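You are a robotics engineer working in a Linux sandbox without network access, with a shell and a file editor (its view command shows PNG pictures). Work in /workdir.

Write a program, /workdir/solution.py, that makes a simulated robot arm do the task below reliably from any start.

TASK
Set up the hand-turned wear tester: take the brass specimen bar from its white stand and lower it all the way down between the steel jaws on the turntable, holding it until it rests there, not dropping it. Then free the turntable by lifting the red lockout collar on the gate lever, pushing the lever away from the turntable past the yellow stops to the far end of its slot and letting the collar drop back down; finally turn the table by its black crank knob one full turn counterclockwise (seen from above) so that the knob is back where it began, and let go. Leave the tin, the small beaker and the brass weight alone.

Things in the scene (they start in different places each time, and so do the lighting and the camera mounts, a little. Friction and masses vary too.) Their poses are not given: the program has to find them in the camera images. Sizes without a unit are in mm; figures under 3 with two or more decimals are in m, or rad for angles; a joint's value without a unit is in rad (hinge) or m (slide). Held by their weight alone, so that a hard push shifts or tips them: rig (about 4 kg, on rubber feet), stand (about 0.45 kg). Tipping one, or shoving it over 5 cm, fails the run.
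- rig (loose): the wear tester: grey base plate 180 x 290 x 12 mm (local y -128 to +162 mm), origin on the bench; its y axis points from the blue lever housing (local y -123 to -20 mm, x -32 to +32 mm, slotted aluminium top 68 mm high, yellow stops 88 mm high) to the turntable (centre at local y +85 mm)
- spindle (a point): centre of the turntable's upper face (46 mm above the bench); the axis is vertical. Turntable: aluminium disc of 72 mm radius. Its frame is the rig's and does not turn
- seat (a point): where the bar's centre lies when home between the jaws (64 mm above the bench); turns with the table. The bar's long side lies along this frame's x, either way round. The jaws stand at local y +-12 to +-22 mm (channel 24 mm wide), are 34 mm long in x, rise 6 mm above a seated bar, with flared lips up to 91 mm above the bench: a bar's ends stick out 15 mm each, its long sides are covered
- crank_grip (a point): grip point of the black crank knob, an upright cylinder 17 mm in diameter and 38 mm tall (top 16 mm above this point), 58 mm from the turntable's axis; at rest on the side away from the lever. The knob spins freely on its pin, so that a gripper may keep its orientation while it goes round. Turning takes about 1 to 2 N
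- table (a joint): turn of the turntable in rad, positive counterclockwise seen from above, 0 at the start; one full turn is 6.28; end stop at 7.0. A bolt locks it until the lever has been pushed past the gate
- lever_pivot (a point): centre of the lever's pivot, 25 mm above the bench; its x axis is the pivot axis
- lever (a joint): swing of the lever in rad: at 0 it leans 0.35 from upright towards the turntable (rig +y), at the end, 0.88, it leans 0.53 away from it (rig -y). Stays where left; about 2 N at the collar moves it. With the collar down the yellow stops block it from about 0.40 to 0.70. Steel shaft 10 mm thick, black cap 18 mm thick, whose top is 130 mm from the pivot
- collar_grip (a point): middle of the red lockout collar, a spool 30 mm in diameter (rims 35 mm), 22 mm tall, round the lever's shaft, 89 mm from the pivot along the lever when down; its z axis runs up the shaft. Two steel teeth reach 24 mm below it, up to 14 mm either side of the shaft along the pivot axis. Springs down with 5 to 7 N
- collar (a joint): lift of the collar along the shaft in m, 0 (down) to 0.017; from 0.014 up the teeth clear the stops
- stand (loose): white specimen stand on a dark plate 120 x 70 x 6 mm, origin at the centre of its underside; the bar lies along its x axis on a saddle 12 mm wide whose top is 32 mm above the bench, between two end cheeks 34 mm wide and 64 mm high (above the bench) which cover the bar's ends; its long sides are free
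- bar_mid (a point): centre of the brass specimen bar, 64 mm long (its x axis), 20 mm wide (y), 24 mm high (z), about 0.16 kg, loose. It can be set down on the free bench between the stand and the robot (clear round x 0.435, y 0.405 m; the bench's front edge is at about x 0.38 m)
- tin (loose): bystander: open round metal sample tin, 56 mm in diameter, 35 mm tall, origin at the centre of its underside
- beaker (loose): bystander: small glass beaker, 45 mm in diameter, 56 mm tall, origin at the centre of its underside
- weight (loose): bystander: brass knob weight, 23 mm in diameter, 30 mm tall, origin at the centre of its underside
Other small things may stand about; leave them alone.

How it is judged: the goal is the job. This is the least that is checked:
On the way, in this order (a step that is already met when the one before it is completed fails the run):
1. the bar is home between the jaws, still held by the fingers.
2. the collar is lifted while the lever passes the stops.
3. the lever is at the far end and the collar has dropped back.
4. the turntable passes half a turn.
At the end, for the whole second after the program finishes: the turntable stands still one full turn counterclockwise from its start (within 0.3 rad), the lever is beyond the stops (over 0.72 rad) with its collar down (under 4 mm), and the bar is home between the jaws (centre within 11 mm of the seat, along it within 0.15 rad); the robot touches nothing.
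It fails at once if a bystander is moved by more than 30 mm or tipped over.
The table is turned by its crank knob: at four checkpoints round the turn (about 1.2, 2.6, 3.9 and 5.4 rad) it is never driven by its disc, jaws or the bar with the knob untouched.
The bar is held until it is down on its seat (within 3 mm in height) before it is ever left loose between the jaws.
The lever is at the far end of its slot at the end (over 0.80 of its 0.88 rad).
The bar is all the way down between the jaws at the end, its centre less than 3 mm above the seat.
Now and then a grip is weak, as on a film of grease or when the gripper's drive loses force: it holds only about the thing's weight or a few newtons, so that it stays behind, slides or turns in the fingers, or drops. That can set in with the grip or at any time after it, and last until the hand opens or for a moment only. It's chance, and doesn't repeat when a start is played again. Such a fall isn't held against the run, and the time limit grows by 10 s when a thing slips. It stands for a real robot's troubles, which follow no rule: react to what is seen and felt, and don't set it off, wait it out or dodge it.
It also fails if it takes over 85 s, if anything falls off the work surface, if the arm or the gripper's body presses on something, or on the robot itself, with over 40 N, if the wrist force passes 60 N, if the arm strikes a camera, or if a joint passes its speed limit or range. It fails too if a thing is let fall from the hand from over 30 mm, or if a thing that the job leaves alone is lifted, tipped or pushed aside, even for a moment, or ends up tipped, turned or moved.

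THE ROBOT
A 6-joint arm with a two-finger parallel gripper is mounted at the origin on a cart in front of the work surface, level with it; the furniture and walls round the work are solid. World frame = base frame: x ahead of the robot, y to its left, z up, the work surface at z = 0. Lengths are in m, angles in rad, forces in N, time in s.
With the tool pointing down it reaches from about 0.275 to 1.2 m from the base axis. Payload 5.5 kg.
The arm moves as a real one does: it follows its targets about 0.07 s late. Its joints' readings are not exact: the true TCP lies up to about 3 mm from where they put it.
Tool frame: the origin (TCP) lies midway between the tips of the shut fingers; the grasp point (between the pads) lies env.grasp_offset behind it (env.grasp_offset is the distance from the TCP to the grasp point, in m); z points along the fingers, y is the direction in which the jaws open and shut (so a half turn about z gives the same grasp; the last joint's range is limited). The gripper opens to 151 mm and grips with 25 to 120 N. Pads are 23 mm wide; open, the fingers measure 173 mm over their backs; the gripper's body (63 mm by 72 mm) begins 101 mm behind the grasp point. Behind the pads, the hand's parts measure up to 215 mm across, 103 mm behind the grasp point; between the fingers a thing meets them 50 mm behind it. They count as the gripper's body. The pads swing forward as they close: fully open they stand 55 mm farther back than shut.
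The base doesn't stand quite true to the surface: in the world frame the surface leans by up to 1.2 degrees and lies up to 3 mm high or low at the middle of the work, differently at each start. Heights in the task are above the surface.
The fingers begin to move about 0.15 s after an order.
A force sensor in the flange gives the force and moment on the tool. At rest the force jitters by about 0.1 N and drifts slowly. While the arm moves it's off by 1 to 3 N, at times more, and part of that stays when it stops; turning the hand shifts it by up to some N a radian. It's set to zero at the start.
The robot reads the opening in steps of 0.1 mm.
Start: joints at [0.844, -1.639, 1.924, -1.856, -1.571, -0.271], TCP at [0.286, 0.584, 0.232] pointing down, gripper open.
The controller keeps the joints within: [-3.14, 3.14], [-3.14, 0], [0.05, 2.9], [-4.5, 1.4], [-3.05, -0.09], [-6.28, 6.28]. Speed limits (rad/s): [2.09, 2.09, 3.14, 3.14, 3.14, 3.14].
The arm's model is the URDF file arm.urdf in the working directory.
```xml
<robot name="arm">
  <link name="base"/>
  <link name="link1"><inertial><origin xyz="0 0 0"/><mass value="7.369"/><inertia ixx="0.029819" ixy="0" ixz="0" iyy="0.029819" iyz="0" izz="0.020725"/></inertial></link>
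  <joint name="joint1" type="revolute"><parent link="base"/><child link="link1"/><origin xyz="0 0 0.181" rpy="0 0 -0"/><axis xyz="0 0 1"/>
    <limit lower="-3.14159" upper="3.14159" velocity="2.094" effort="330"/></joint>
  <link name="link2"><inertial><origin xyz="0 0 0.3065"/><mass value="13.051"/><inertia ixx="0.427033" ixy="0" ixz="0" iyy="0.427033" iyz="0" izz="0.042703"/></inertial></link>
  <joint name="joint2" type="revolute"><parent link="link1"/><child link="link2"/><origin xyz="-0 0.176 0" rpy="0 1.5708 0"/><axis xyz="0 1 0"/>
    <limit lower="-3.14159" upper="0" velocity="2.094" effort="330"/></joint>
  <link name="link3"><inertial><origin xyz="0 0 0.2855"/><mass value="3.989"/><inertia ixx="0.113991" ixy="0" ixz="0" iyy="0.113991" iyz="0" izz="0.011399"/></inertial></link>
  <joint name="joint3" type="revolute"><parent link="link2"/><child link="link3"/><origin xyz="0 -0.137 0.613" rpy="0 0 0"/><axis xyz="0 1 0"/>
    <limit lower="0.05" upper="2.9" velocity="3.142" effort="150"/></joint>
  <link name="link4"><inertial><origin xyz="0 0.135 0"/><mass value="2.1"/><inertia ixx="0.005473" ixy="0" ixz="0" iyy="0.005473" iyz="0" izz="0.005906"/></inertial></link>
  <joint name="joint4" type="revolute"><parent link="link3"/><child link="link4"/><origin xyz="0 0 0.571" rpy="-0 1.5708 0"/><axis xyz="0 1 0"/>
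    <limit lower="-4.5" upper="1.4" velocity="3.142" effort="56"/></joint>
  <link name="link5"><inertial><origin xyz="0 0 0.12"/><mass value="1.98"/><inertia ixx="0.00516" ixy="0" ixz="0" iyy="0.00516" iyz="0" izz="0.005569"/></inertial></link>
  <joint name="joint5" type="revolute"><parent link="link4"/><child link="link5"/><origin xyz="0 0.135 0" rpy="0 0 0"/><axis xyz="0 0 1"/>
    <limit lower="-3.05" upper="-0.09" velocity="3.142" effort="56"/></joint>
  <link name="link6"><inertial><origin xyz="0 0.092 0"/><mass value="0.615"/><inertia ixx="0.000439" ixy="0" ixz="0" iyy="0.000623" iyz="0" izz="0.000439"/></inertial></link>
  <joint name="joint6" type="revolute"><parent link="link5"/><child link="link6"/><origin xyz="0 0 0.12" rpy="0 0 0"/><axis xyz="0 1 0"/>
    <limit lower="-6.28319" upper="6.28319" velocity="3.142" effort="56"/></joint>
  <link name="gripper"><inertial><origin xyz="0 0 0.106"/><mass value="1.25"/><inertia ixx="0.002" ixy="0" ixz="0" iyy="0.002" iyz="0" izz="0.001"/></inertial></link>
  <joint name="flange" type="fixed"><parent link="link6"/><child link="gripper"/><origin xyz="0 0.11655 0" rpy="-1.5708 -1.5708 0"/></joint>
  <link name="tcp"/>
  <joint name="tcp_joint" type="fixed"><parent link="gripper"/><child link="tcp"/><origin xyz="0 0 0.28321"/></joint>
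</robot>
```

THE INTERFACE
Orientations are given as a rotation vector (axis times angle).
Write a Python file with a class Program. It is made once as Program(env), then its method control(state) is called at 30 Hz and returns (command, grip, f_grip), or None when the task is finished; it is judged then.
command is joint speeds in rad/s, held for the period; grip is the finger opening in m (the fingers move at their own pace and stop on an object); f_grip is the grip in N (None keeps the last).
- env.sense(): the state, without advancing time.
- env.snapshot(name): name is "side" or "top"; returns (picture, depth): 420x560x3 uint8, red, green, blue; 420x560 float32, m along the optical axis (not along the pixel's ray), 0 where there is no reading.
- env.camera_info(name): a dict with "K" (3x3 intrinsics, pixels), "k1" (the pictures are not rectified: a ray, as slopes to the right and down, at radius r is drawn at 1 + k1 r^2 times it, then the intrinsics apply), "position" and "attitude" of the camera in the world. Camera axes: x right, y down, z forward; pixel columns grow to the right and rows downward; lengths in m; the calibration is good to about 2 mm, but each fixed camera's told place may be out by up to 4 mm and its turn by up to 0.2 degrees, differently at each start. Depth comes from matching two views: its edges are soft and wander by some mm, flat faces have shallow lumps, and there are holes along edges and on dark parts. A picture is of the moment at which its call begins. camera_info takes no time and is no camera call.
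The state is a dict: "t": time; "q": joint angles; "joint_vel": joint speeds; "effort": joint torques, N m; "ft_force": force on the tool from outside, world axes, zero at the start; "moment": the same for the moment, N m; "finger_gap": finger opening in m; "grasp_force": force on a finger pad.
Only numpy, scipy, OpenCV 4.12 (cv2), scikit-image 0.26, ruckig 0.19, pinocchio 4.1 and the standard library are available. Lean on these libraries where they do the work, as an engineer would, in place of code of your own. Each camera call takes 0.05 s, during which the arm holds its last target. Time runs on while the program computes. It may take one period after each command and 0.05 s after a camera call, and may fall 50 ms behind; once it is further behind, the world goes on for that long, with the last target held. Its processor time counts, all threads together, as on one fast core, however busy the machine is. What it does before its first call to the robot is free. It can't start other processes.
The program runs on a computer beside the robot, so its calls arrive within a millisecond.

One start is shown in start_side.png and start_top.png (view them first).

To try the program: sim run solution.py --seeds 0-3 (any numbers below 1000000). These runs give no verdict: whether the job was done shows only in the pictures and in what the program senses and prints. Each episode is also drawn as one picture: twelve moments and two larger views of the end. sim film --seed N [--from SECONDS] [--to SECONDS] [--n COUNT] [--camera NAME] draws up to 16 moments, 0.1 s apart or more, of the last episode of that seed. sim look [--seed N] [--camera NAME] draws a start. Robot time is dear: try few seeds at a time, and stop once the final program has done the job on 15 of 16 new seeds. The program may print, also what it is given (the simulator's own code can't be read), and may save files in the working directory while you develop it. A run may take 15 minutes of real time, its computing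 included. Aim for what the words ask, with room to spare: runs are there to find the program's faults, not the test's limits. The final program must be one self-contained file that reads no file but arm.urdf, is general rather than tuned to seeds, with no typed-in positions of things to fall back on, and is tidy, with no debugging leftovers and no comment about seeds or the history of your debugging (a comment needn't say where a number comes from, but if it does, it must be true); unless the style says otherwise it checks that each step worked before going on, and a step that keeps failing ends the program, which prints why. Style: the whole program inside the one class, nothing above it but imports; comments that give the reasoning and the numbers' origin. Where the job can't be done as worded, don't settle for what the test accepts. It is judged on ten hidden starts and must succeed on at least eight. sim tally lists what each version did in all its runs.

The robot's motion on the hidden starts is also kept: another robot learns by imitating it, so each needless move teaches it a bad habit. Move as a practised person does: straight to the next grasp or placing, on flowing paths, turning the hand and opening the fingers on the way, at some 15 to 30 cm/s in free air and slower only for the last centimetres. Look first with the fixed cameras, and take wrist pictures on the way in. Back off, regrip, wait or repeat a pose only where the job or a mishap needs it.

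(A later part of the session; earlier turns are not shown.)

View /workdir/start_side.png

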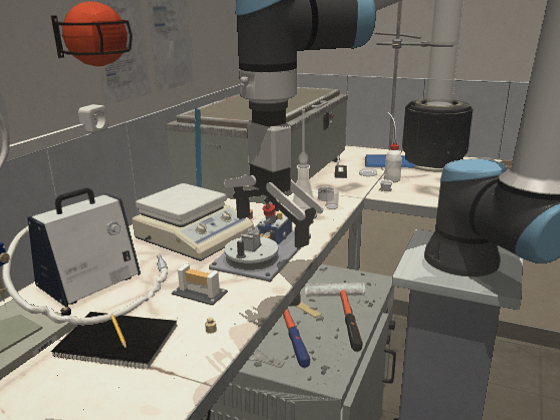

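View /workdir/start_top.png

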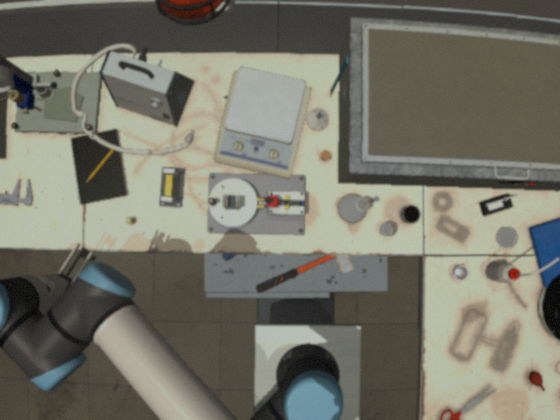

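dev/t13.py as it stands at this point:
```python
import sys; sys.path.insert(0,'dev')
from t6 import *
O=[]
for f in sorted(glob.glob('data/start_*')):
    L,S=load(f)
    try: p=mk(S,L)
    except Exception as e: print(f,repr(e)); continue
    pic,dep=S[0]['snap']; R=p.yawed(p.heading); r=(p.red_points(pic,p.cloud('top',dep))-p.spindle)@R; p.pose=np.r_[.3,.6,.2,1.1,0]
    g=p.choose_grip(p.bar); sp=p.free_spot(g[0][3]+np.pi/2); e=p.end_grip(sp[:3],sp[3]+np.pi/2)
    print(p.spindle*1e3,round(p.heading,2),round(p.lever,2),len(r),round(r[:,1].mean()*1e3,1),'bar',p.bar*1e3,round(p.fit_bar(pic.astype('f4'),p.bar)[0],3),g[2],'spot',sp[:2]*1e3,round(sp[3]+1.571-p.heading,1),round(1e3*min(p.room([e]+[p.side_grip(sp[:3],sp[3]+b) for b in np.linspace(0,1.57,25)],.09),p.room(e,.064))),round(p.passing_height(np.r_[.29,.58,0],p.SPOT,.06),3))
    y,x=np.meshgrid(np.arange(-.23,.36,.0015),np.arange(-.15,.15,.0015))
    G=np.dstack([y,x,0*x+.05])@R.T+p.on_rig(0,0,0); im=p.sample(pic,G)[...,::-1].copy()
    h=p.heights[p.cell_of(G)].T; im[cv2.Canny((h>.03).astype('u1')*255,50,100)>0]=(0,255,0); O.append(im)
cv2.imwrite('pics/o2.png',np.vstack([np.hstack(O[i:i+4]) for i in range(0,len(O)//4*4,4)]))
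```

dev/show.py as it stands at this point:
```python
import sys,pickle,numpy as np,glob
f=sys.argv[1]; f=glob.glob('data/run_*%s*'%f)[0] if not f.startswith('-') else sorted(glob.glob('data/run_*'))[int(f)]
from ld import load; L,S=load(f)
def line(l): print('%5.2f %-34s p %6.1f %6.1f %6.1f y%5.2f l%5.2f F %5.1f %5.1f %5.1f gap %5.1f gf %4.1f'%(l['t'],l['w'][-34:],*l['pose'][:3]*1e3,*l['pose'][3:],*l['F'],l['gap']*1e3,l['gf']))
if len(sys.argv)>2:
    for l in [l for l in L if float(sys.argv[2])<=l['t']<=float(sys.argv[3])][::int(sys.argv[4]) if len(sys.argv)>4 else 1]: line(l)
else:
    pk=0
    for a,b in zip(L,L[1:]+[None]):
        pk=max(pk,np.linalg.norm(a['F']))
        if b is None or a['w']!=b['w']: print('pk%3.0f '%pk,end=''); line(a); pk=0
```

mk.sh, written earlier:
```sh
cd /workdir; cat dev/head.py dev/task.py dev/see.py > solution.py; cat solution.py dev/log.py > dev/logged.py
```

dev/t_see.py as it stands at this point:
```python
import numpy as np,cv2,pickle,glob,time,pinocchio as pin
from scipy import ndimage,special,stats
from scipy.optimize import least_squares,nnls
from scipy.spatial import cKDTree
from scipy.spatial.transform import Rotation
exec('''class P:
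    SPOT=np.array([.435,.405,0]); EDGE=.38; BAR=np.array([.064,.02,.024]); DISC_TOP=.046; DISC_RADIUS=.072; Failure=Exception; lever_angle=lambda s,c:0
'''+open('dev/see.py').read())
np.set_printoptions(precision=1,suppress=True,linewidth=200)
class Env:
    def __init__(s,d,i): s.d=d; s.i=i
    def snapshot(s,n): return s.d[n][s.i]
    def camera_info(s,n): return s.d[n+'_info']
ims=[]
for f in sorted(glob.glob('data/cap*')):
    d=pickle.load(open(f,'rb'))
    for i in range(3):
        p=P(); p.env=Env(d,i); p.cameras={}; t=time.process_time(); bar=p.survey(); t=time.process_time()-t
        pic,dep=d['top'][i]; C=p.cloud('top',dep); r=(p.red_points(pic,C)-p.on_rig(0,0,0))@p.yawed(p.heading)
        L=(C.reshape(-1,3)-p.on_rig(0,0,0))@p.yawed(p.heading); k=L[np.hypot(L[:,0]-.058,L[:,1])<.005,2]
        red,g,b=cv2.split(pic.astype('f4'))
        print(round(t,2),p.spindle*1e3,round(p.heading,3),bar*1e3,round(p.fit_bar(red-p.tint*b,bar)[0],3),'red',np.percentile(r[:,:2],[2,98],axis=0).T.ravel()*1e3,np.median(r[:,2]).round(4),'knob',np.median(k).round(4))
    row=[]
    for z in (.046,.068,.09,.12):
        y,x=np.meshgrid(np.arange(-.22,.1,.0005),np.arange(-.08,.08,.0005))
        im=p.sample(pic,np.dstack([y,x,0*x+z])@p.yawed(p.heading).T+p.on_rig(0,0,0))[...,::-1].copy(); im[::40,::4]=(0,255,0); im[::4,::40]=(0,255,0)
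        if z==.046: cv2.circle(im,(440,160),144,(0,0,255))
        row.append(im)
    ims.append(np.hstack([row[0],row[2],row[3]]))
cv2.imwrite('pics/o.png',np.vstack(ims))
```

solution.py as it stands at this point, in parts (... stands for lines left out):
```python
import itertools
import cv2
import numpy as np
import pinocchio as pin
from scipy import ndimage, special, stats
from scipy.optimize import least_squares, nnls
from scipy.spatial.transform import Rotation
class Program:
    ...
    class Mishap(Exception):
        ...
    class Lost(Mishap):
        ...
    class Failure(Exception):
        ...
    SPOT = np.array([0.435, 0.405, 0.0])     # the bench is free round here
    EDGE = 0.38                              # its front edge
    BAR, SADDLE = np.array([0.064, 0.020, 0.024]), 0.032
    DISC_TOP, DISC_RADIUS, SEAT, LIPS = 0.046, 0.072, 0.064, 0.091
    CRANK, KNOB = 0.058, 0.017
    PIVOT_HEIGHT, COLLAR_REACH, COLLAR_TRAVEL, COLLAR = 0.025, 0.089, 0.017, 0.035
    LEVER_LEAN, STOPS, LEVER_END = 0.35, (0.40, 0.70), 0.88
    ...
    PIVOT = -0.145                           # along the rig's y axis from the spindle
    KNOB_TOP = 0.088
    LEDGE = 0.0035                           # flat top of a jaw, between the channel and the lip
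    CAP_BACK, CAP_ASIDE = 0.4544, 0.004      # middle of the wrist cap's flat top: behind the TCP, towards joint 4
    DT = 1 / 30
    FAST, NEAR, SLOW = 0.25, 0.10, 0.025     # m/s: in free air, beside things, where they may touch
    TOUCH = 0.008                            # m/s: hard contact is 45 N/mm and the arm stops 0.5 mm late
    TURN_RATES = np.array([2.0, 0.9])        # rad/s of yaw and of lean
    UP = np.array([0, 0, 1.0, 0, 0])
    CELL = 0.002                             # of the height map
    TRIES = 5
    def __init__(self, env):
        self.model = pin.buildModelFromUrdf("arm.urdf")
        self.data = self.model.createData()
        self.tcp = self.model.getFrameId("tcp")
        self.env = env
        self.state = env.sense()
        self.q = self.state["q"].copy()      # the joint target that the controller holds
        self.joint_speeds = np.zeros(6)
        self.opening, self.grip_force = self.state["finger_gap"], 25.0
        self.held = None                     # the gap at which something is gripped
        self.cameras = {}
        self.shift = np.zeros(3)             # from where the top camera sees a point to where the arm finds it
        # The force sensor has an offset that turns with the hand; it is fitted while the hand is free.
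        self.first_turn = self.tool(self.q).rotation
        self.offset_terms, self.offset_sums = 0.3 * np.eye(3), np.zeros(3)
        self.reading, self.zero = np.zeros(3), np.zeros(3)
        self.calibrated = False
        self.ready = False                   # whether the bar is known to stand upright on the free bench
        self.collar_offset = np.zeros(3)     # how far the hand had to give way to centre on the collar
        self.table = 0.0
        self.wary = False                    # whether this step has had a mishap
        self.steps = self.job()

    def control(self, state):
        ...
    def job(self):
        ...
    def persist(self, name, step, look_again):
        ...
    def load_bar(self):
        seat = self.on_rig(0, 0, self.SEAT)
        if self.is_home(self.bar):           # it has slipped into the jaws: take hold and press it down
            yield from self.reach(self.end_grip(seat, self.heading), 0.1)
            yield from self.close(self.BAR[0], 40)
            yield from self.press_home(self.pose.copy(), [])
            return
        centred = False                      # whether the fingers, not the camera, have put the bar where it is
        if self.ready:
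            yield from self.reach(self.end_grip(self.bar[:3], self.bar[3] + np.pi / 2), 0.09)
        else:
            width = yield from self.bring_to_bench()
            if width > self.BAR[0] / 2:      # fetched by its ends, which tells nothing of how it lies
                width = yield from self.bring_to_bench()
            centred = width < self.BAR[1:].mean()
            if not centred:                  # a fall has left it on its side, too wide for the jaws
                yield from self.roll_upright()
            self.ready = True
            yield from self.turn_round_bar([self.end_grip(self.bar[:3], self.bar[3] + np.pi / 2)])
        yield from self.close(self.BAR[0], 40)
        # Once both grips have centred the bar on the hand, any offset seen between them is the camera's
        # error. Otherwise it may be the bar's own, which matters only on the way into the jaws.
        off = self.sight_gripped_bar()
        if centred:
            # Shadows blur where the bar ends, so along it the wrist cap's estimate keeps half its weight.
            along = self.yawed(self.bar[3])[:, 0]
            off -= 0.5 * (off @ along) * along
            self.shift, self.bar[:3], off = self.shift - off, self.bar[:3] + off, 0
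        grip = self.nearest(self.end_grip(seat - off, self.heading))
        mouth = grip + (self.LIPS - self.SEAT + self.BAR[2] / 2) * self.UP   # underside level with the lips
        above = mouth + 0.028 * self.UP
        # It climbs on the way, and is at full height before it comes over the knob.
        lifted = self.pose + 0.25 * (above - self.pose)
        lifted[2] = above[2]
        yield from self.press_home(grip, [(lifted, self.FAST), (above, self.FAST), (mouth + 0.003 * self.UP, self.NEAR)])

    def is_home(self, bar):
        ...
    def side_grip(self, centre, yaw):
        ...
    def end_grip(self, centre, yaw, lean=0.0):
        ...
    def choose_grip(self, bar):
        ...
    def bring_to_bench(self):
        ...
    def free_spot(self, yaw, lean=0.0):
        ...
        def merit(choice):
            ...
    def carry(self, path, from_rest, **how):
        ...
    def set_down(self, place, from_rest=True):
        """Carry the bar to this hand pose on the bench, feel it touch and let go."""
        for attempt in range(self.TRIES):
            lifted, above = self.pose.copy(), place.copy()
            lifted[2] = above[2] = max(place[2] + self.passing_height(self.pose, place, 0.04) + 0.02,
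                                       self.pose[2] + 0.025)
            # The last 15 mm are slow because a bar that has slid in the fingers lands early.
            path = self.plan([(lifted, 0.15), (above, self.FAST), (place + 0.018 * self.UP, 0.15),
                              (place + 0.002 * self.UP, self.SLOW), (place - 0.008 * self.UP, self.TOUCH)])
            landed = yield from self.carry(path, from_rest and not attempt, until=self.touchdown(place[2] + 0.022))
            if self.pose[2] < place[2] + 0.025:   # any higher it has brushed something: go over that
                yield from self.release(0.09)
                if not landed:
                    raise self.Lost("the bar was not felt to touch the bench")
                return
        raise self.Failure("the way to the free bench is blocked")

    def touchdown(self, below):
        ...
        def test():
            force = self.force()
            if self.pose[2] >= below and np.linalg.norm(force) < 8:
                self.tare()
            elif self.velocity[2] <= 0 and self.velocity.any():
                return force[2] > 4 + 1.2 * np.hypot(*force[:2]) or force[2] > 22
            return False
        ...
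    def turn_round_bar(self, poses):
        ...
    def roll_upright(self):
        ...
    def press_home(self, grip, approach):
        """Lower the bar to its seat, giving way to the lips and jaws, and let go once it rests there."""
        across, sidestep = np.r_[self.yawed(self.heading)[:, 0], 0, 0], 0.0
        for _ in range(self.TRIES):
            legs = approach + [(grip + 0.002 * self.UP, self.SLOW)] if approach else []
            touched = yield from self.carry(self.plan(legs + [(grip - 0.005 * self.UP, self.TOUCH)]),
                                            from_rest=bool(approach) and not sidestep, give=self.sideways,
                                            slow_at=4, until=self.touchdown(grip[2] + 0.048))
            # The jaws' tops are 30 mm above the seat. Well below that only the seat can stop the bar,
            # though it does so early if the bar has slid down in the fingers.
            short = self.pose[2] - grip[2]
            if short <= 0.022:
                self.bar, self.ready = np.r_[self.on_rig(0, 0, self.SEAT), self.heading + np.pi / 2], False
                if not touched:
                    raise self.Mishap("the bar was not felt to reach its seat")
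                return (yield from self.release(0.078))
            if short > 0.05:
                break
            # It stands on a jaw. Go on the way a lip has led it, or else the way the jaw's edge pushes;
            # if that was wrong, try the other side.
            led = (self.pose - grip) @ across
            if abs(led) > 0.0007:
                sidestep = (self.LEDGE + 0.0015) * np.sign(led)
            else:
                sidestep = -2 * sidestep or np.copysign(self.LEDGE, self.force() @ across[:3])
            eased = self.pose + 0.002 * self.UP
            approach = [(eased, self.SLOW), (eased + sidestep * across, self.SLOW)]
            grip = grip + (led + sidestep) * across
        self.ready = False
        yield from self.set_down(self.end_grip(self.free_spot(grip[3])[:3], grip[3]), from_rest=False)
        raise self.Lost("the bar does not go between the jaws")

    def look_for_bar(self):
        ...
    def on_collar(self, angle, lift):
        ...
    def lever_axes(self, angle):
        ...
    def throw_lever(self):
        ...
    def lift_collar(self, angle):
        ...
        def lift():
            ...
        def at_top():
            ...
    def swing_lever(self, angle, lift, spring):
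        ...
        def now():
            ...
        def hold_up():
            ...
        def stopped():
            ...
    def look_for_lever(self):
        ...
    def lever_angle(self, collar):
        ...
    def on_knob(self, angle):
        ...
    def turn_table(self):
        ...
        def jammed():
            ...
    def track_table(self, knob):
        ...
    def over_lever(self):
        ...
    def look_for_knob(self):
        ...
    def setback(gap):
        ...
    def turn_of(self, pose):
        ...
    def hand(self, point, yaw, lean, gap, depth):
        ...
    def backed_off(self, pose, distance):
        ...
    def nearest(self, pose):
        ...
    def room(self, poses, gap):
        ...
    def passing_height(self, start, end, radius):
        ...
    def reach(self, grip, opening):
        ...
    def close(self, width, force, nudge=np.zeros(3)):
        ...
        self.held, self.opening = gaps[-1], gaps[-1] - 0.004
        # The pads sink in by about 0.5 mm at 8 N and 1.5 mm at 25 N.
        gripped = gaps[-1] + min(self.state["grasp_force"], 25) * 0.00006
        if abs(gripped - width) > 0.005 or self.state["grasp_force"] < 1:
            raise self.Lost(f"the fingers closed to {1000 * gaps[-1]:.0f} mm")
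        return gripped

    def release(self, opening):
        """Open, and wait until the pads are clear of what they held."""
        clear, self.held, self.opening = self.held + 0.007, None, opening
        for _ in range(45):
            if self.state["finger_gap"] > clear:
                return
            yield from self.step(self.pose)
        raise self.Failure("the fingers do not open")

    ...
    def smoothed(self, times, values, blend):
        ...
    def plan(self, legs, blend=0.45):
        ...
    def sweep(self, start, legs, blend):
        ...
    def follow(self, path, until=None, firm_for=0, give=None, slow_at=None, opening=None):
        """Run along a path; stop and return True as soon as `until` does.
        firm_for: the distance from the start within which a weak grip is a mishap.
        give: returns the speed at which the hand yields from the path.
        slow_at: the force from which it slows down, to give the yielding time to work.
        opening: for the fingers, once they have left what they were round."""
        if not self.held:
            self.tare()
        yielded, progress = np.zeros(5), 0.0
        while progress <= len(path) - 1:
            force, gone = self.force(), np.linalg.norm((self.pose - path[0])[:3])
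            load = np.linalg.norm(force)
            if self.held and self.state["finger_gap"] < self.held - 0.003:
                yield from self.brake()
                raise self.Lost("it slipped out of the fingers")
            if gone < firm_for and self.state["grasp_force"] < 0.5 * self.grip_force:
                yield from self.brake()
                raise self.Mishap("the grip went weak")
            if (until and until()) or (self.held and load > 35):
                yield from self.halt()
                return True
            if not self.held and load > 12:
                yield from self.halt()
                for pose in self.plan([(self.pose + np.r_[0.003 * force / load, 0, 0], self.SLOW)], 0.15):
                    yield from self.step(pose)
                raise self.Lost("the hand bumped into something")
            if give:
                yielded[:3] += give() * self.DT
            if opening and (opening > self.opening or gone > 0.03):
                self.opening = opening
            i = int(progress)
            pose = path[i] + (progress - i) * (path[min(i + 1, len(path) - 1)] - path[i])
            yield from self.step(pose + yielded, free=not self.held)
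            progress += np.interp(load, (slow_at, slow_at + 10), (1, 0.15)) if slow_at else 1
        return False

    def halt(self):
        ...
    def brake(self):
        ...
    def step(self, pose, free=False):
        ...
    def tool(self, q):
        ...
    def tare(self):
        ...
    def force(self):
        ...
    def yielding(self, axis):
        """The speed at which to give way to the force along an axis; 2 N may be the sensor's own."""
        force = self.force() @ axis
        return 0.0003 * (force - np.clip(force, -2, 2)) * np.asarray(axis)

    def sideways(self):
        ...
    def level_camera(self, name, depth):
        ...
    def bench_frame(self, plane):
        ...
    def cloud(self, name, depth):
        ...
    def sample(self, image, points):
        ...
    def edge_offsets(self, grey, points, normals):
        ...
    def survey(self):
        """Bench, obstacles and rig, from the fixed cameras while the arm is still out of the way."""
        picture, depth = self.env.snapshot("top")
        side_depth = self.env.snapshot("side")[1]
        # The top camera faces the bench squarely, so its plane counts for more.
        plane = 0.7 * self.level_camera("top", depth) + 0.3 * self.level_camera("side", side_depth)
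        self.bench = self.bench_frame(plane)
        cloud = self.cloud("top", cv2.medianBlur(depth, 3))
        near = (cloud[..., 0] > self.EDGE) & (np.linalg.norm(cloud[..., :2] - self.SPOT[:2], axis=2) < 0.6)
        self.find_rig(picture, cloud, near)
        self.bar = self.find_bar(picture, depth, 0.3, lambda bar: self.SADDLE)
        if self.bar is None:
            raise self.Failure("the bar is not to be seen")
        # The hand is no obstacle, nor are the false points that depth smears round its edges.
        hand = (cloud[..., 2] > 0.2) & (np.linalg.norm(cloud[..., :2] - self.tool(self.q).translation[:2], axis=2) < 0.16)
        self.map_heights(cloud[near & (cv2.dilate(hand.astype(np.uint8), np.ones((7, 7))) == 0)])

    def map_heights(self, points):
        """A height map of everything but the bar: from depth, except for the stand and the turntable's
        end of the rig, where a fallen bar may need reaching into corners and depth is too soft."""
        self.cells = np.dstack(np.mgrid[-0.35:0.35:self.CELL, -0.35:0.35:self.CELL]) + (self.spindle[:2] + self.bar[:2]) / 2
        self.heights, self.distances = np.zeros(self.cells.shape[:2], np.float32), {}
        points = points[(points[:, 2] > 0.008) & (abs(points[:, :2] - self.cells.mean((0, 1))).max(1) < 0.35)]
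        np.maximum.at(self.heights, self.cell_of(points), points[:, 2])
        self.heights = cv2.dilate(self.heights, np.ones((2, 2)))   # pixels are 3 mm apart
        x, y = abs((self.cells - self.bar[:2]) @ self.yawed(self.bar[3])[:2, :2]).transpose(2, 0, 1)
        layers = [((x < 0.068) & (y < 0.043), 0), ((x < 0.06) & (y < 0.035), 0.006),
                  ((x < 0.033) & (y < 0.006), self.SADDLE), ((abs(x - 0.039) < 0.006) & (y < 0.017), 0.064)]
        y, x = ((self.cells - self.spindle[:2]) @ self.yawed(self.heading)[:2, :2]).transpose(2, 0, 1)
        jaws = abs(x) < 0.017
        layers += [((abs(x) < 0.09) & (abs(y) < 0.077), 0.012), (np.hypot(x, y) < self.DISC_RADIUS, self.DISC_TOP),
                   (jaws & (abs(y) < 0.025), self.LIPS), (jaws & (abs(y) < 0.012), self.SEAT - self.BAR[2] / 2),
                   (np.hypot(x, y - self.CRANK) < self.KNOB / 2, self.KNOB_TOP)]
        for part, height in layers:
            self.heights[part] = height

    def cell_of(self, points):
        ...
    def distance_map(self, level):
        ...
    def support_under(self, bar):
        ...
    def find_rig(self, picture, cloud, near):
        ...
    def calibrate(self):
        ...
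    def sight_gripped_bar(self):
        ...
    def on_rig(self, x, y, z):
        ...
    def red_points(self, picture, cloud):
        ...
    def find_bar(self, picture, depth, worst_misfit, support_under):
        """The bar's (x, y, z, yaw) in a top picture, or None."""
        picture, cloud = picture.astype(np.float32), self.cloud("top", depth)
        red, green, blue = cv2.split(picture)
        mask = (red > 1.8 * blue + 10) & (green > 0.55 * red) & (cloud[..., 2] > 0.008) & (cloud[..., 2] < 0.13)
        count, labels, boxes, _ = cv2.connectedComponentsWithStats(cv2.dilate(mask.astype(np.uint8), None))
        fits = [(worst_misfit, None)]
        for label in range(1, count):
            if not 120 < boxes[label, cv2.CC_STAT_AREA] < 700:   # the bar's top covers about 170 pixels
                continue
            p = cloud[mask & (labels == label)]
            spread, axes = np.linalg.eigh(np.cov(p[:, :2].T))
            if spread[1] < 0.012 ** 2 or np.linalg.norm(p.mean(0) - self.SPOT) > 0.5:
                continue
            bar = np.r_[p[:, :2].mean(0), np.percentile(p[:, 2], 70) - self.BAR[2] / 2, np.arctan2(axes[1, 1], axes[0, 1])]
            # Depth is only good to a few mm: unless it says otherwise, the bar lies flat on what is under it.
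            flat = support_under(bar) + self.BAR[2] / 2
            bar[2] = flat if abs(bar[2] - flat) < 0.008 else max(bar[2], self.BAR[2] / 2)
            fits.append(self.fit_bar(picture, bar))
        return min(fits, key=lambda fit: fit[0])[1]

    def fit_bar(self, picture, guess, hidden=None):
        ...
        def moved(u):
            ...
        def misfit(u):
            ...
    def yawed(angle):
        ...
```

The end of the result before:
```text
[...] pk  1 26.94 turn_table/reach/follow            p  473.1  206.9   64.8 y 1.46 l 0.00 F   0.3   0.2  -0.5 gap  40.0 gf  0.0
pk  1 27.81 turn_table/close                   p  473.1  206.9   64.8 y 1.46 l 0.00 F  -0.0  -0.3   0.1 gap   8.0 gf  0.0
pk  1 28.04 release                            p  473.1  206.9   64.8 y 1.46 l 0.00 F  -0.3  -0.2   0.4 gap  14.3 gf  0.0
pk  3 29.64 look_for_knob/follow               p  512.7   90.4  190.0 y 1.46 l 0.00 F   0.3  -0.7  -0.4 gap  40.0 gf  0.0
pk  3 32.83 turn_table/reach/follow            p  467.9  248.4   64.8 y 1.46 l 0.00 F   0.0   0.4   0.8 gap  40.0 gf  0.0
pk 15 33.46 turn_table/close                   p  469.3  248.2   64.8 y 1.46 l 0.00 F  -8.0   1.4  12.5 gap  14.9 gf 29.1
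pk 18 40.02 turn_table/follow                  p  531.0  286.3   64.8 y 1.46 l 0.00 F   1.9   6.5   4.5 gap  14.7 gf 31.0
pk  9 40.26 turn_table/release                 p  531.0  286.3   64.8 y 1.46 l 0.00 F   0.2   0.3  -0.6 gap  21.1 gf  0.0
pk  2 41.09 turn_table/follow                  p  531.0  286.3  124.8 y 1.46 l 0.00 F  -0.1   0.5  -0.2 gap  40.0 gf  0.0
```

```bash
cd /workdir && cat > dev/e30.py <<'EOF'
exec(open('dev/ed.py').read())
import glob
def edit(a,b):
    n=0
    for f in ('dev/head.py','dev/task.py','dev/see.py'):
        t=open(f).read()
        if a in t:
            assert t.count(a)==1; open(f,'w').write(t.replace(a,b)); n+=1
    assert n==1,a
edit('''            if self.held and self.state["finger_gap"] < self.held - 0.003:
                yield from self.brake()
                raise self.Lost("it slipped out of the fingers")
            if gone < firm_for and self.state["grasp_force"] < 0.5 * self.grip_force:
                yield from self.brake()
                raise self.Mishap("the grip went weak")
''','''            if self.emptied() or (gone < firm_for and self.state["grasp_force"] < 0.5 * self.grip_force):
                yield from self.brake()
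                if self.emptied():
                    raise self.Lost("it slipped out of the fingers")
                raise self.Mishap("the grip went weak")
''')
edit('''    def release(self, opening):
''','''    def emptied(self):
        """Have the fingers closed past the thing they held?"""
        return bool(self.held) and self.state["finger_gap"] < self.held - 0.003

    def release(self, opening):
''')
edit('''        yield from self.press_home(grip, [(lifted, self.FAST), (above, self.FAST), (mouth + 0.003 * self.UP, self.NEAR)])
''','''        approach = [(lifted, self.FAST), (above, self.FAST), (mouth + 0.003 * self.UP, self.NEAR)]
        yield from self.press_home(grip, approach)
''')
edit('''        hand = (cloud[..., 2] > 0.2) & (np.linalg.norm(cloud[..., :2] - self.tool(self.q).translation[:2], axis=2) < 0.16)
''','''        from_hand = np.linalg.norm(cloud[..., :2] - self.tool(self.q).translation[:2], axis=2)
        hand = (cloud[..., 2] > 0.2) & (from_hand < 0.16)
''')
edit('''        self.cells = np.dstack(np.mgrid[-0.35:0.35:self.CELL, -0.35:0.35:self.CELL]) + (self.spindle[:2] + self.bar[:2]) / 2
''','''        middle = (self.spindle[:2] + self.bar[:2]) / 2
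        self.cells = middle + np.dstack(np.mgrid[-0.35:0.35:self.CELL, -0.35:0.35:self.CELL])
''')
edit('abs(points[:, :2] - self.cells.mean((0, 1)))','abs(points[:, :2] - middle)')
edit('''            bar = np.r_[p[:, :2].mean(0), np.percentile(p[:, 2], 70) - self.BAR[2] / 2, np.arctan2(axes[1, 1], axes[0, 1])]
''','''            top, yaw = np.percentile(p[:, 2], 70), np.arctan2(axes[1, 1], axes[0, 1])
            bar = np.r_[p[:, :2].mean(0), top - self.BAR[2] / 2, yaw]
''')
EOF
python3 dev/e30.py && sh dev/mk.sh && awk 'length>120' solution.py; python3 dev/t13.py | head -3
```

```text
[530.1 216.5  46. ] 1.38 0.13 74 0.0 bar [  572.7   411.     44.  -2904.1] 0.006 0.05 spot [425. 405.] 0.0 25 0.0
[479.  216.5  46. ] 1.71 0.05 97 1.2 bar [  570.4   411.     44.  -3037.5] 0.006 0.05 spot [425. 405.] 0.0 23 0.0
[494.4 226.2  46. ] 1.49 0.08 72 0.4 bar [  566.5   417.2    44.  -3098.6] 0.005 0.05 spot [425. 390.] 0.0 21 0.0
```

```bash
cd /workdir && sim run solution.py --seeds 200-203
```

```text
seed 200: ran (27.17 s, 0.18 s of it while the program computed)
  peaks (forces smoothed over 0.04 s; joint_speed as a share of its limit): {'wrist_N': 14.67, 'joint_speed': 0.63}
  printed:
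    Done in 25.9 s.
seed 201: ran (26.93 s, 0.18 s of it while the program computed)
  peaks (forces smoothed over 0.04 s; joint_speed as a share of its limit): {'wrist_N': 13.89, 'joint_speed': 0.63}
  printed:
    Done in 25.6 s.
seed 202: ran (27.07 s, 0.18 s of it while the program computed)
  peaks (forces smoothed over 0.04 s; joint_speed as a share of its limit): {'wrist_N': 14.48, 'joint_speed': 0.63}
  printed:
    Done in 25.8 s.
seed 203: ran (26.99 s, 0.17 s of it while the program computed)
  peaks (forces smoothed over 0.04 s; joint_speed as a share of its limit): {'wrist_N': 13.61, 'joint_speed': 0.63}
  printed:
    Done in 25.7 s.
seed 200 drawn, picture: /workdir/pics/film_61_200.png
seed 201 drawn, picture: /workdir/pics/film_61_201.png
seed 202 drawn, picture: /workdir/pics/film_61_202.png
seed 203 drawn, picture: /workdir/pics/film_61_203.png
4 run
```

```bash
cd /workdir && cat > dev/ends.py <<'EOF'
import sys,cv2,glob,numpy as np,os
rows=[]
for s in sys.argv[1:]:
    f=max(glob.glob(f'pics/film_*_{s}.png'),key=os.path.getmtime); im=cv2.imread(f)
    a=cv2.resize(im[830:970,150:400],None,fx=2.4,fy=2.4,interpolation=cv2.INTER_CUBIC)
    b=cv2.resize(im[860:1028,740:990],(500,336),interpolation=cv2.INTER_CUBIC)
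    r=np.hstack([a,b]); cv2.putText(r,s,(5,25),0,.9,(0,0,255),2); rows.append(r)
cv2.imwrite('dev/ends.png',np.vstack(rows))
EOF
python3 dev/ends.py 200 201 202 203
```

View /workdir/dev/ends.png

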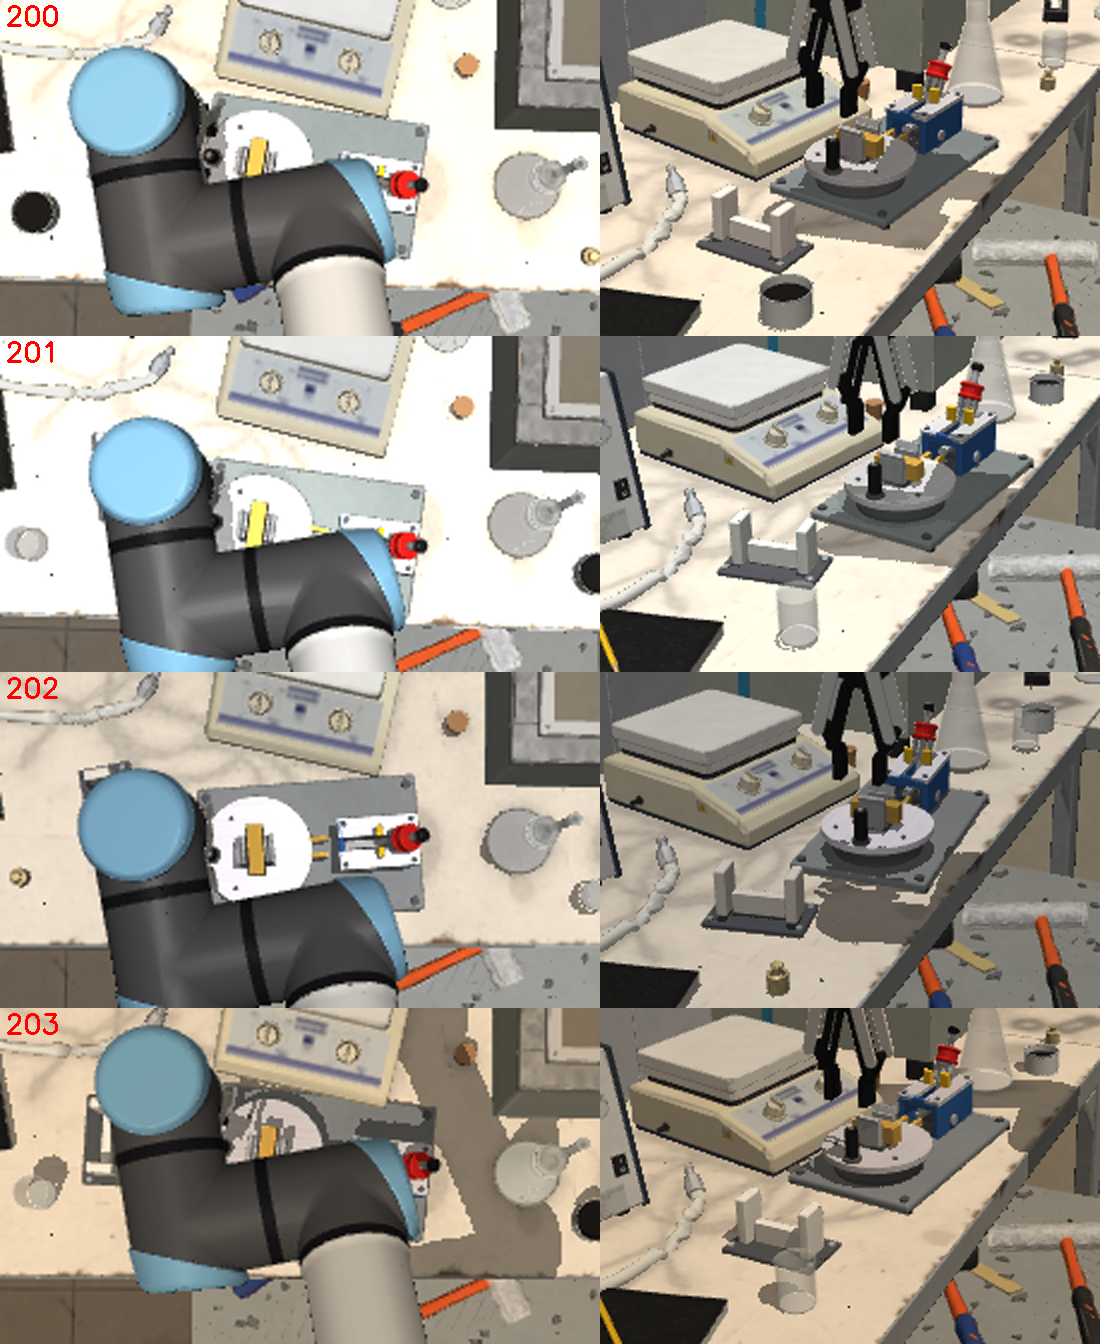

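```bash
cd /workdir && sim run solution.py --seeds 204-207 | grep -v drawn; python3 dev/ends.py 204 205 206 207
```

View /workdir/dev/ends.png

```text
seed 204: ran (37.63 s, 0.17 s of it while the program computed)
  peaks (forces smoothed over 0.04 s; joint_speed as a share of its limit): {'wrist_N': 14.43, 'joint_speed': 0.63}
  printed:
    3.7 s, loading the bar: the grip went weak.
    8.8 s, loading the bar: the bar was not felt to touch the bench.
    Done in 36.3 s.
seed 205: ran (27.27 s, 0.18 s of it while the program computed)
  peaks (forces smoothed over 0.04 s; joint_speed as a share of its limit): {'wrist_N': 14.87, 'joint_speed': 0.63}
  printed:
    Done in 26.0 s.
seed 206: ran (27.56 s, 0.17 s of it while the program computed)
  peaks (forces smoothed over 0.04 s; joint_speed as a share of its limit): {'wrist_N': 22.06, 'joint_speed': 0.63}
  printed:
    Done in 26.3 s.
seed 207: ran (27.6 s, 0.18 s of it while the program computed)
  peaks (forces smoothed over 0.04 s; joint_speed as a share of its limit): {'wrist_N': 15.0, 'joint_speed': 0.63}
  printed:
    Done in 26.3 s.
4 run
```

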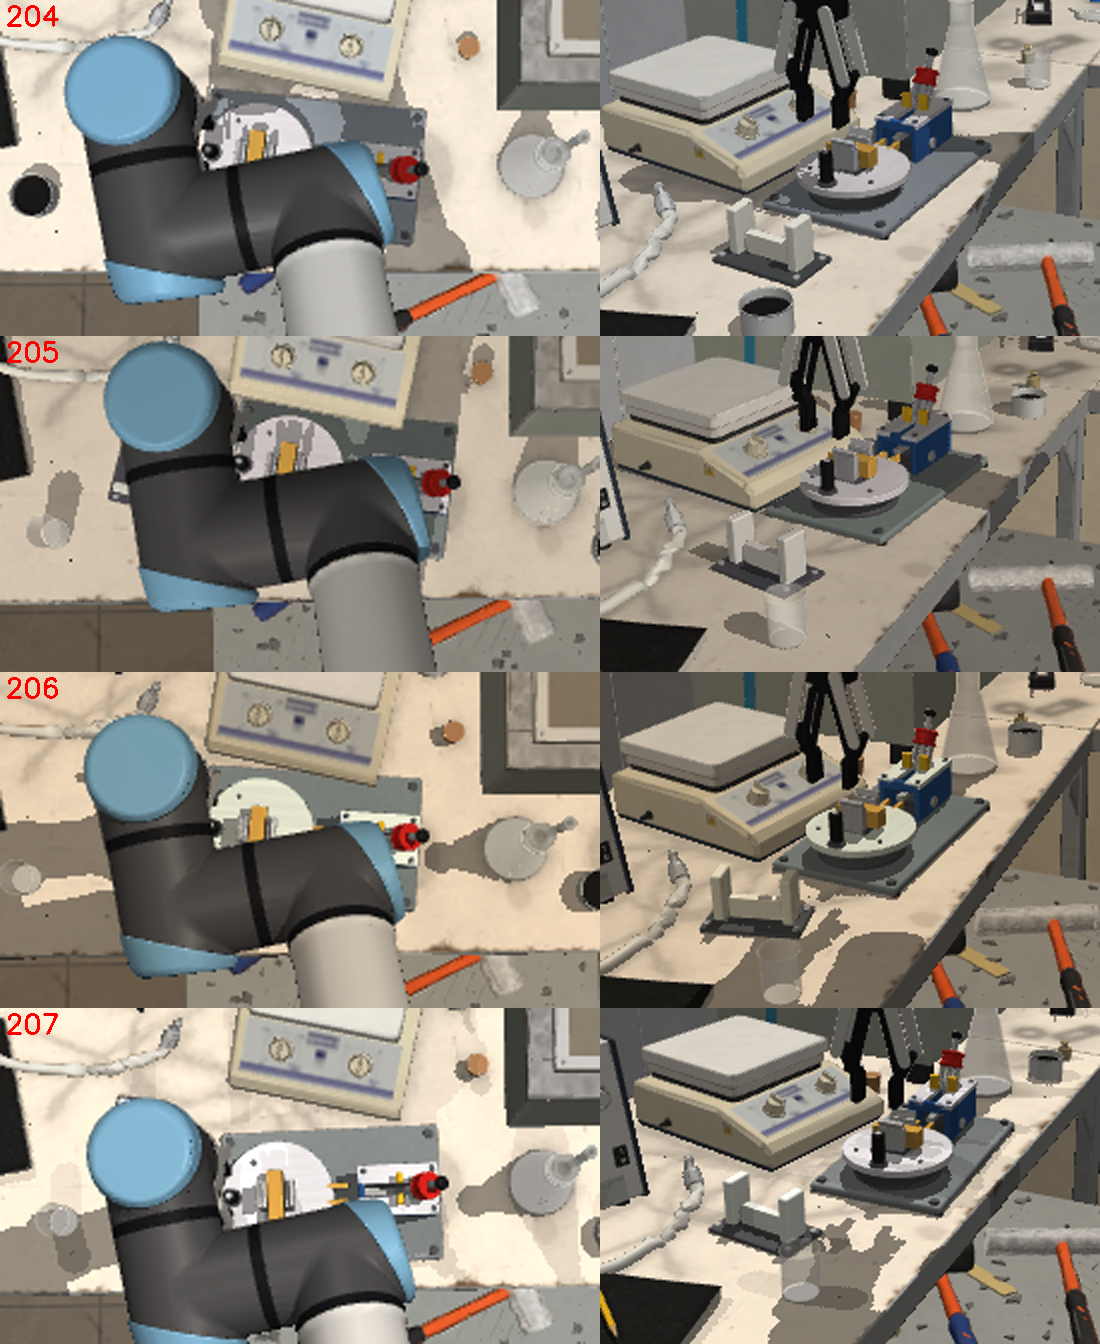

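```bash
cd /workdir && sim film --seed 204 --from 3 --to 18 --n 16 --camera side
```

```text
picture: /workdir/pics/part_2_204.png
```

View /workdir/pics/part_2_204.png

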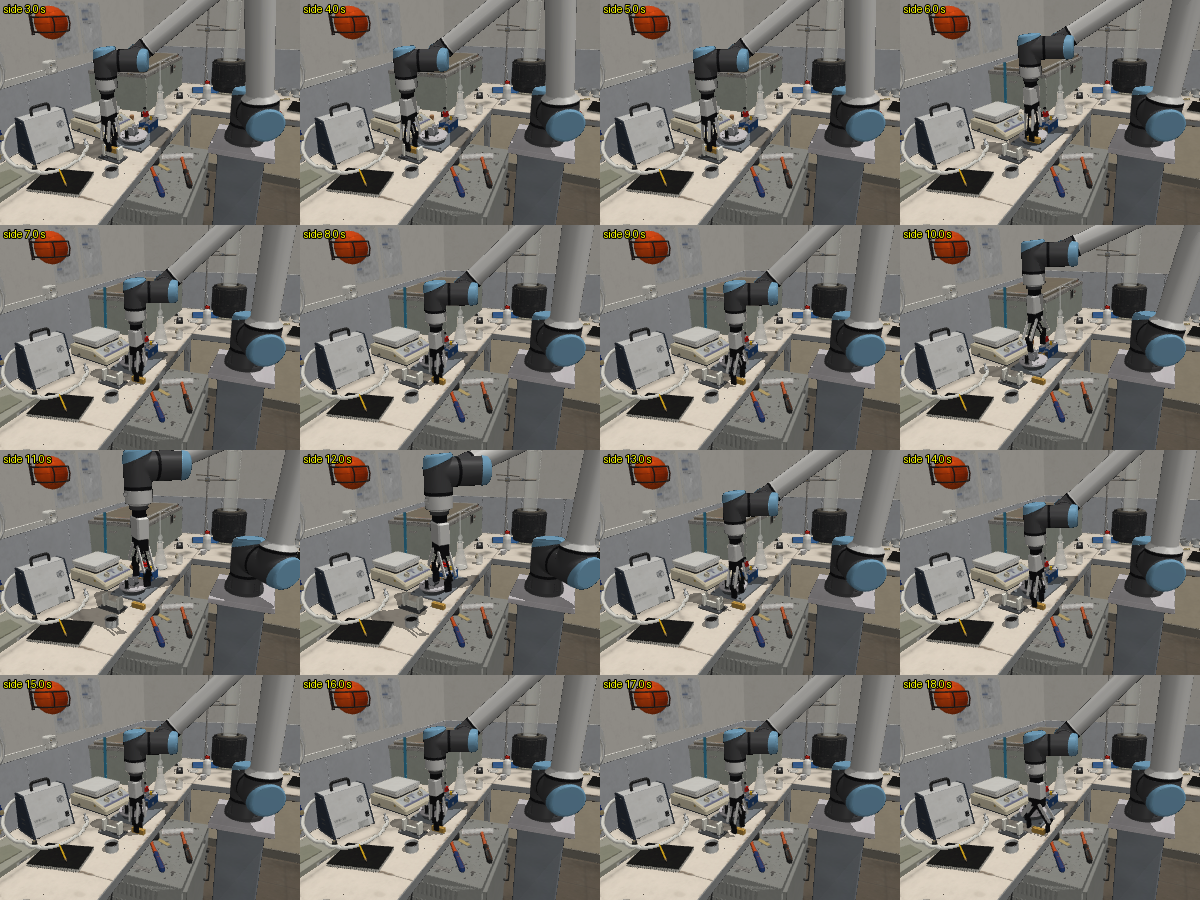

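```bash
cd /workdir && sed -n 1,10p dev/e30.py > dev/edit.py && cat dev/edit.py | tail -3 && sed -i '10d' dev/edit.py && cat > dev/e31.py <<'EOF'
exec(open('dev/edit.py').read())
edit('''            landed = yield from self.carry(path, from_rest and not attempt, until=self.touchdown(place[2] + 0.022))
            if self.pose[2] < place[2] + 0.025:   # any higher it has brushed something: go over that
                yield from self.release(0.09)
                if not landed:
                    raise self.Lost("the bar was not felt to touch the bench")
                return
''','''            yield from self.carry(path, from_rest and not attempt, until=self.touchdown(place[2] + 0.022))
            # In a weak grip it slides instead of pushing back, but by the path's end it is down all the same.
            if self.pose[2] < place[2] + 0.025:   # any higher it has brushed something: go over that
                return (yield from self.release(0.09))
''')
edit('''            force = self.force()
            if self.pose[2] >= below and np.linalg.norm(force) < 8:
''','''            force = self.force()
            if force[2] < 1.2:               # less than the bar's 1.6 N of weight has come off the hand
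                self.hung_at = self.pose[2]
            if self.pose[2] >= below and np.linalg.norm(force) < 8:
''')
edit('''                if not touched:
                    raise self.Mishap("the bar was not felt to reach its seat")
''','''                if not touched and self.hung_at > grip[2] + 0.022:
                    raise self.Lost("the bar slid through the fingers on top of the jaws")
                if not touched:
                    raise self.Mishap("the grip was too weak to press the bar home")
''')
edit('''        self.collar_offset = np.zeros(3) ''','''        self.hung_at = np.inf                # the TCP's height when the bar last hung free on its way down
        self.collar_offset = np.zeros(3) ''')
EOF
python3 dev/e31.py && sh dev/mk.sh && awk 'length>120' solution.py; python3 dev/show.py 100805 9.3 10.4 2; python3 dev/show.py 255960 9.3 11.5 3
```

```text
            assert t.count(a)==1; open(f,'w').write(t.replace(a,b)); n+=1
    assert n==1,a
edit('''            if self.held and self.state["finger_gap"] < self.held - 0.003:
 9.32 load_bar/press_home/carry/follow   p  496.0  224.6  113.6 y 1.70 l 0.00 F   0.0   0.0   0.0 gap  63.6 gf 12.9
 9.39 load_bar/press_home/carry/follow   p  497.0  222.8  108.1 y 1.70 l 0.00 F   0.0   0.0   0.0 gap  63.6 gf 12.9
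 9.46 load_bar/press_home/carry/follow   p  497.1  222.5  102.8 y 1.70 l 0.00 F   0.0   0.0   0.0 gap  63.6 gf 12.9
 9.53 load_bar/press_home/carry/follow   p  497.1  222.5   98.6 y 1.70 l 0.00 F   0.2   0.9  -0.9 gap  63.6 gf 12.9
 9.59 load_bar/press_home/carry/follow   p  497.1  222.5   95.6 y 1.70 l 0.00 F   0.1   1.2  -1.1 gap  63.6 gf 12.9
 9.66 load_bar/press_home/carry/follow   p  497.1  222.5   93.5 y 1.70 l 0.00 F  -0.4   1.0  -0.8 gap  63.6 gf 12.9
 9.72 load_bar/press_home/carry/follow   p  497.1  222.5   91.7 y 1.70 l 0.00 F  -0.4   1.0  -0.9 gap  63.6 gf 12.9
 9.79 load_bar/press_home/carry/follow   p  497.1  222.5   90.1 y 1.70 l 0.00 F  -0.4   0.7  -0.5 gap  63.6 gf 12.9
 9.86 load_bar/press_home/carry/follow   p  497.1  222.5   88.4 y 1.70 l 0.00 F  -0.1   0.1  -0.6 gap  63.6 gf 12.9
 9.93 load_bar/press_home/carry/follow   p  497.1  222.5   86.7 y 1.70 l 0.00 F  -0.5   0.3  -0.5 gap  63.6 gf 12.9
 9.99 load_bar/press_home/carry/follow   p  497.1  222.5   85.1 y 1.70 l 0.00 F  -0.4   0.8  -0.5 gap  63.6 gf 12.9
10.06 load_bar/press_home/carry/follow   p  497.1  222.5   83.4 y 1.70 l 0.00 F  -0.1   1.2  -0.7 gap  63.6 gf 12.9
10.12 load_bar/press_home/carry/follow   p  497.1  222.5   81.7 y 1.70 l 0.00 F  -0.2   0.7  -0.6 gap  63.6 gf 12.9
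10.19 load_bar/press_home/carry/follow   p  497.1  222.5   80.1 y 1.70 l 0.00 F  -0.1   1.1  -0.7 gap  63.6 gf 12.9
10.26 load_bar/press_home/carry/follow   p  497.1  222.5   78.4 y 1.70 l 0.00 F  -0.3   0.4  -0.1 gap  63.6 gf 12.9
10.32 load_bar/press_home/carry/follow   p  497.1  222.5   76.7 y 1.70 l 0.00 F  -0.2   1.0  -0.9 gap  63.6 gf 12.9
10.39 load_bar/press_home/carry/follow   p  497.1  222.5   75.1 y 1.70 l 0.00 F  -0.4   0.9  -0.2 gap  63.6 gf 12.9
 9.32 load_bar/press_home/carry/follow   p  514.6  234.4  118.9 y 1.48 l 0.00 F   0.0   0.0   0.0 gap  62.6 gf 43.3
 9.42 load_bar/press_home/carry/follow   p  520.3  226.5  112.8 y 1.49 l 0.00 F   0.0   0.0   0.0 gap  62.6 gf 43.3
 9.52 load_bar/press_home/carry/follow   p  521.7  224.5  104.6 y 1.50 l 0.00 F   0.0   0.0   0.0 gap  62.6 gf 43.3
 9.62 load_bar/press_home/carry/follow   p  521.8  224.4   97.8 y 1.50 l 0.00 F  -1.0   0.3  -0.5 gap  62.6 gf 43.3
 9.72 load_bar/press_home/carry/follow   p  521.8  224.4   93.7 y 1.50 l 0.00 F  -1.7   1.5  -0.5 gap  62.6 gf 43.3
 9.82 load_bar/press_home/carry/follow   p  521.8  224.4   91.0 y 1.50 l 0.00 F  -0.8   0.5  -0.9 gap  62.6 gf 43.3
 9.92 load_bar/press_home/carry/follow   p  521.8  224.4   88.5 y 1.50 l 0.00 F  -0.5   0.8  -0.3 gap  62.6 gf 43.3
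10.02 load_bar/press_home/carry/follow   p  521.8  224.4   86.0 y 1.50 l 0.00 F  -0.1   0.8  -0.4 gap  62.6 gf 43.3
10.12 load_bar/press_home/carry/follow   p  521.8  224.4   83.5 y 1.50 l 0.00 F  -0.2   0.9  -0.2 gap  62.6 gf 43.3
10.22 load_bar/press_home/carry/follow   p  521.8  224.4   81.0 y 1.50 l 0.00 F  -0.6   1.0  -0.1 gap  62.6 gf 43.3
10.32 load_bar/press_home/carry/follow   p  521.8  224.4   78.5 y 1.50 l 0.00 F  -1.1   1.2   0.1 gap  62.6 gf 43.3
10.42 load_bar/press_home/carry/follow   p  521.8  224.4   76.0 y 1.50 l 0.00 F  -0.7   0.6  -0.1 gap  62.6 gf 43.3
10.52 load_bar/press_home/carry/follow   p  521.8  224.4   73.5 y 1.50 l 0.00 F  -0.7   0.3  -0.2 gap  62.6 gf 43.3
10.62 load_bar/press_home/carry/follow   p  521.8  224.4   71.0 y 1.50 l 0.00 F  -0.9   0.8   0.0 gap  62.6 gf 43.3
10.72 load_bar/press_home/carry/follow   p  521.8  224.4   68.5 y 1.50 l 0.00 F  -1.1   1.0  -0.5 gap  62.6 gf 43.3
10.82 load_bar/press_home/carry/follow   p  521.8  224.4   66.0 y 1.50 l 0.00 F  -0.6   0.6   0.0 gap  62.6 gf 43.3
10.92 load_bar/press_home/carry/follow   p  521.8  224.4   63.5 y 1.50 l 0.00 F  -0.5   0.4   0.2 gap  62.6 gf 43.3
11.02 load_bar/press_home/carry/follow   p  521.8  224.4   61.0 y 1.50 l 0.00 F  -0.7   1.1  -0.4 gap  62.6 gf 43.3
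11.12 load_bar/press_home/carry/follow   p  521.8  224.4   58.7 y 1.50 l 0.00 F  -0.8   1.2  -0.1 gap  62.6 gf 43.3
11.22 load_bar/press_home/carry/follow   p  521.8  224.4   56.9 y 1.50 l 0.00 F  -0.3   1.2  -0.1 gap  62.6 gf 43.3
11.32 load_bar/press_home/carry/follow   p  521.8  224.4   55.7 y 1.50 l 0.00 F  -0.7   1.3  -0.5 gap  62.6 gf 43.3
11.42 load_bar/press_home/carry/follow   p  521.8  224.4   54.9 y 1.50 l 0.00 F  -0.8   1.0  -0.1 gap  62.6 gf 43.3
```

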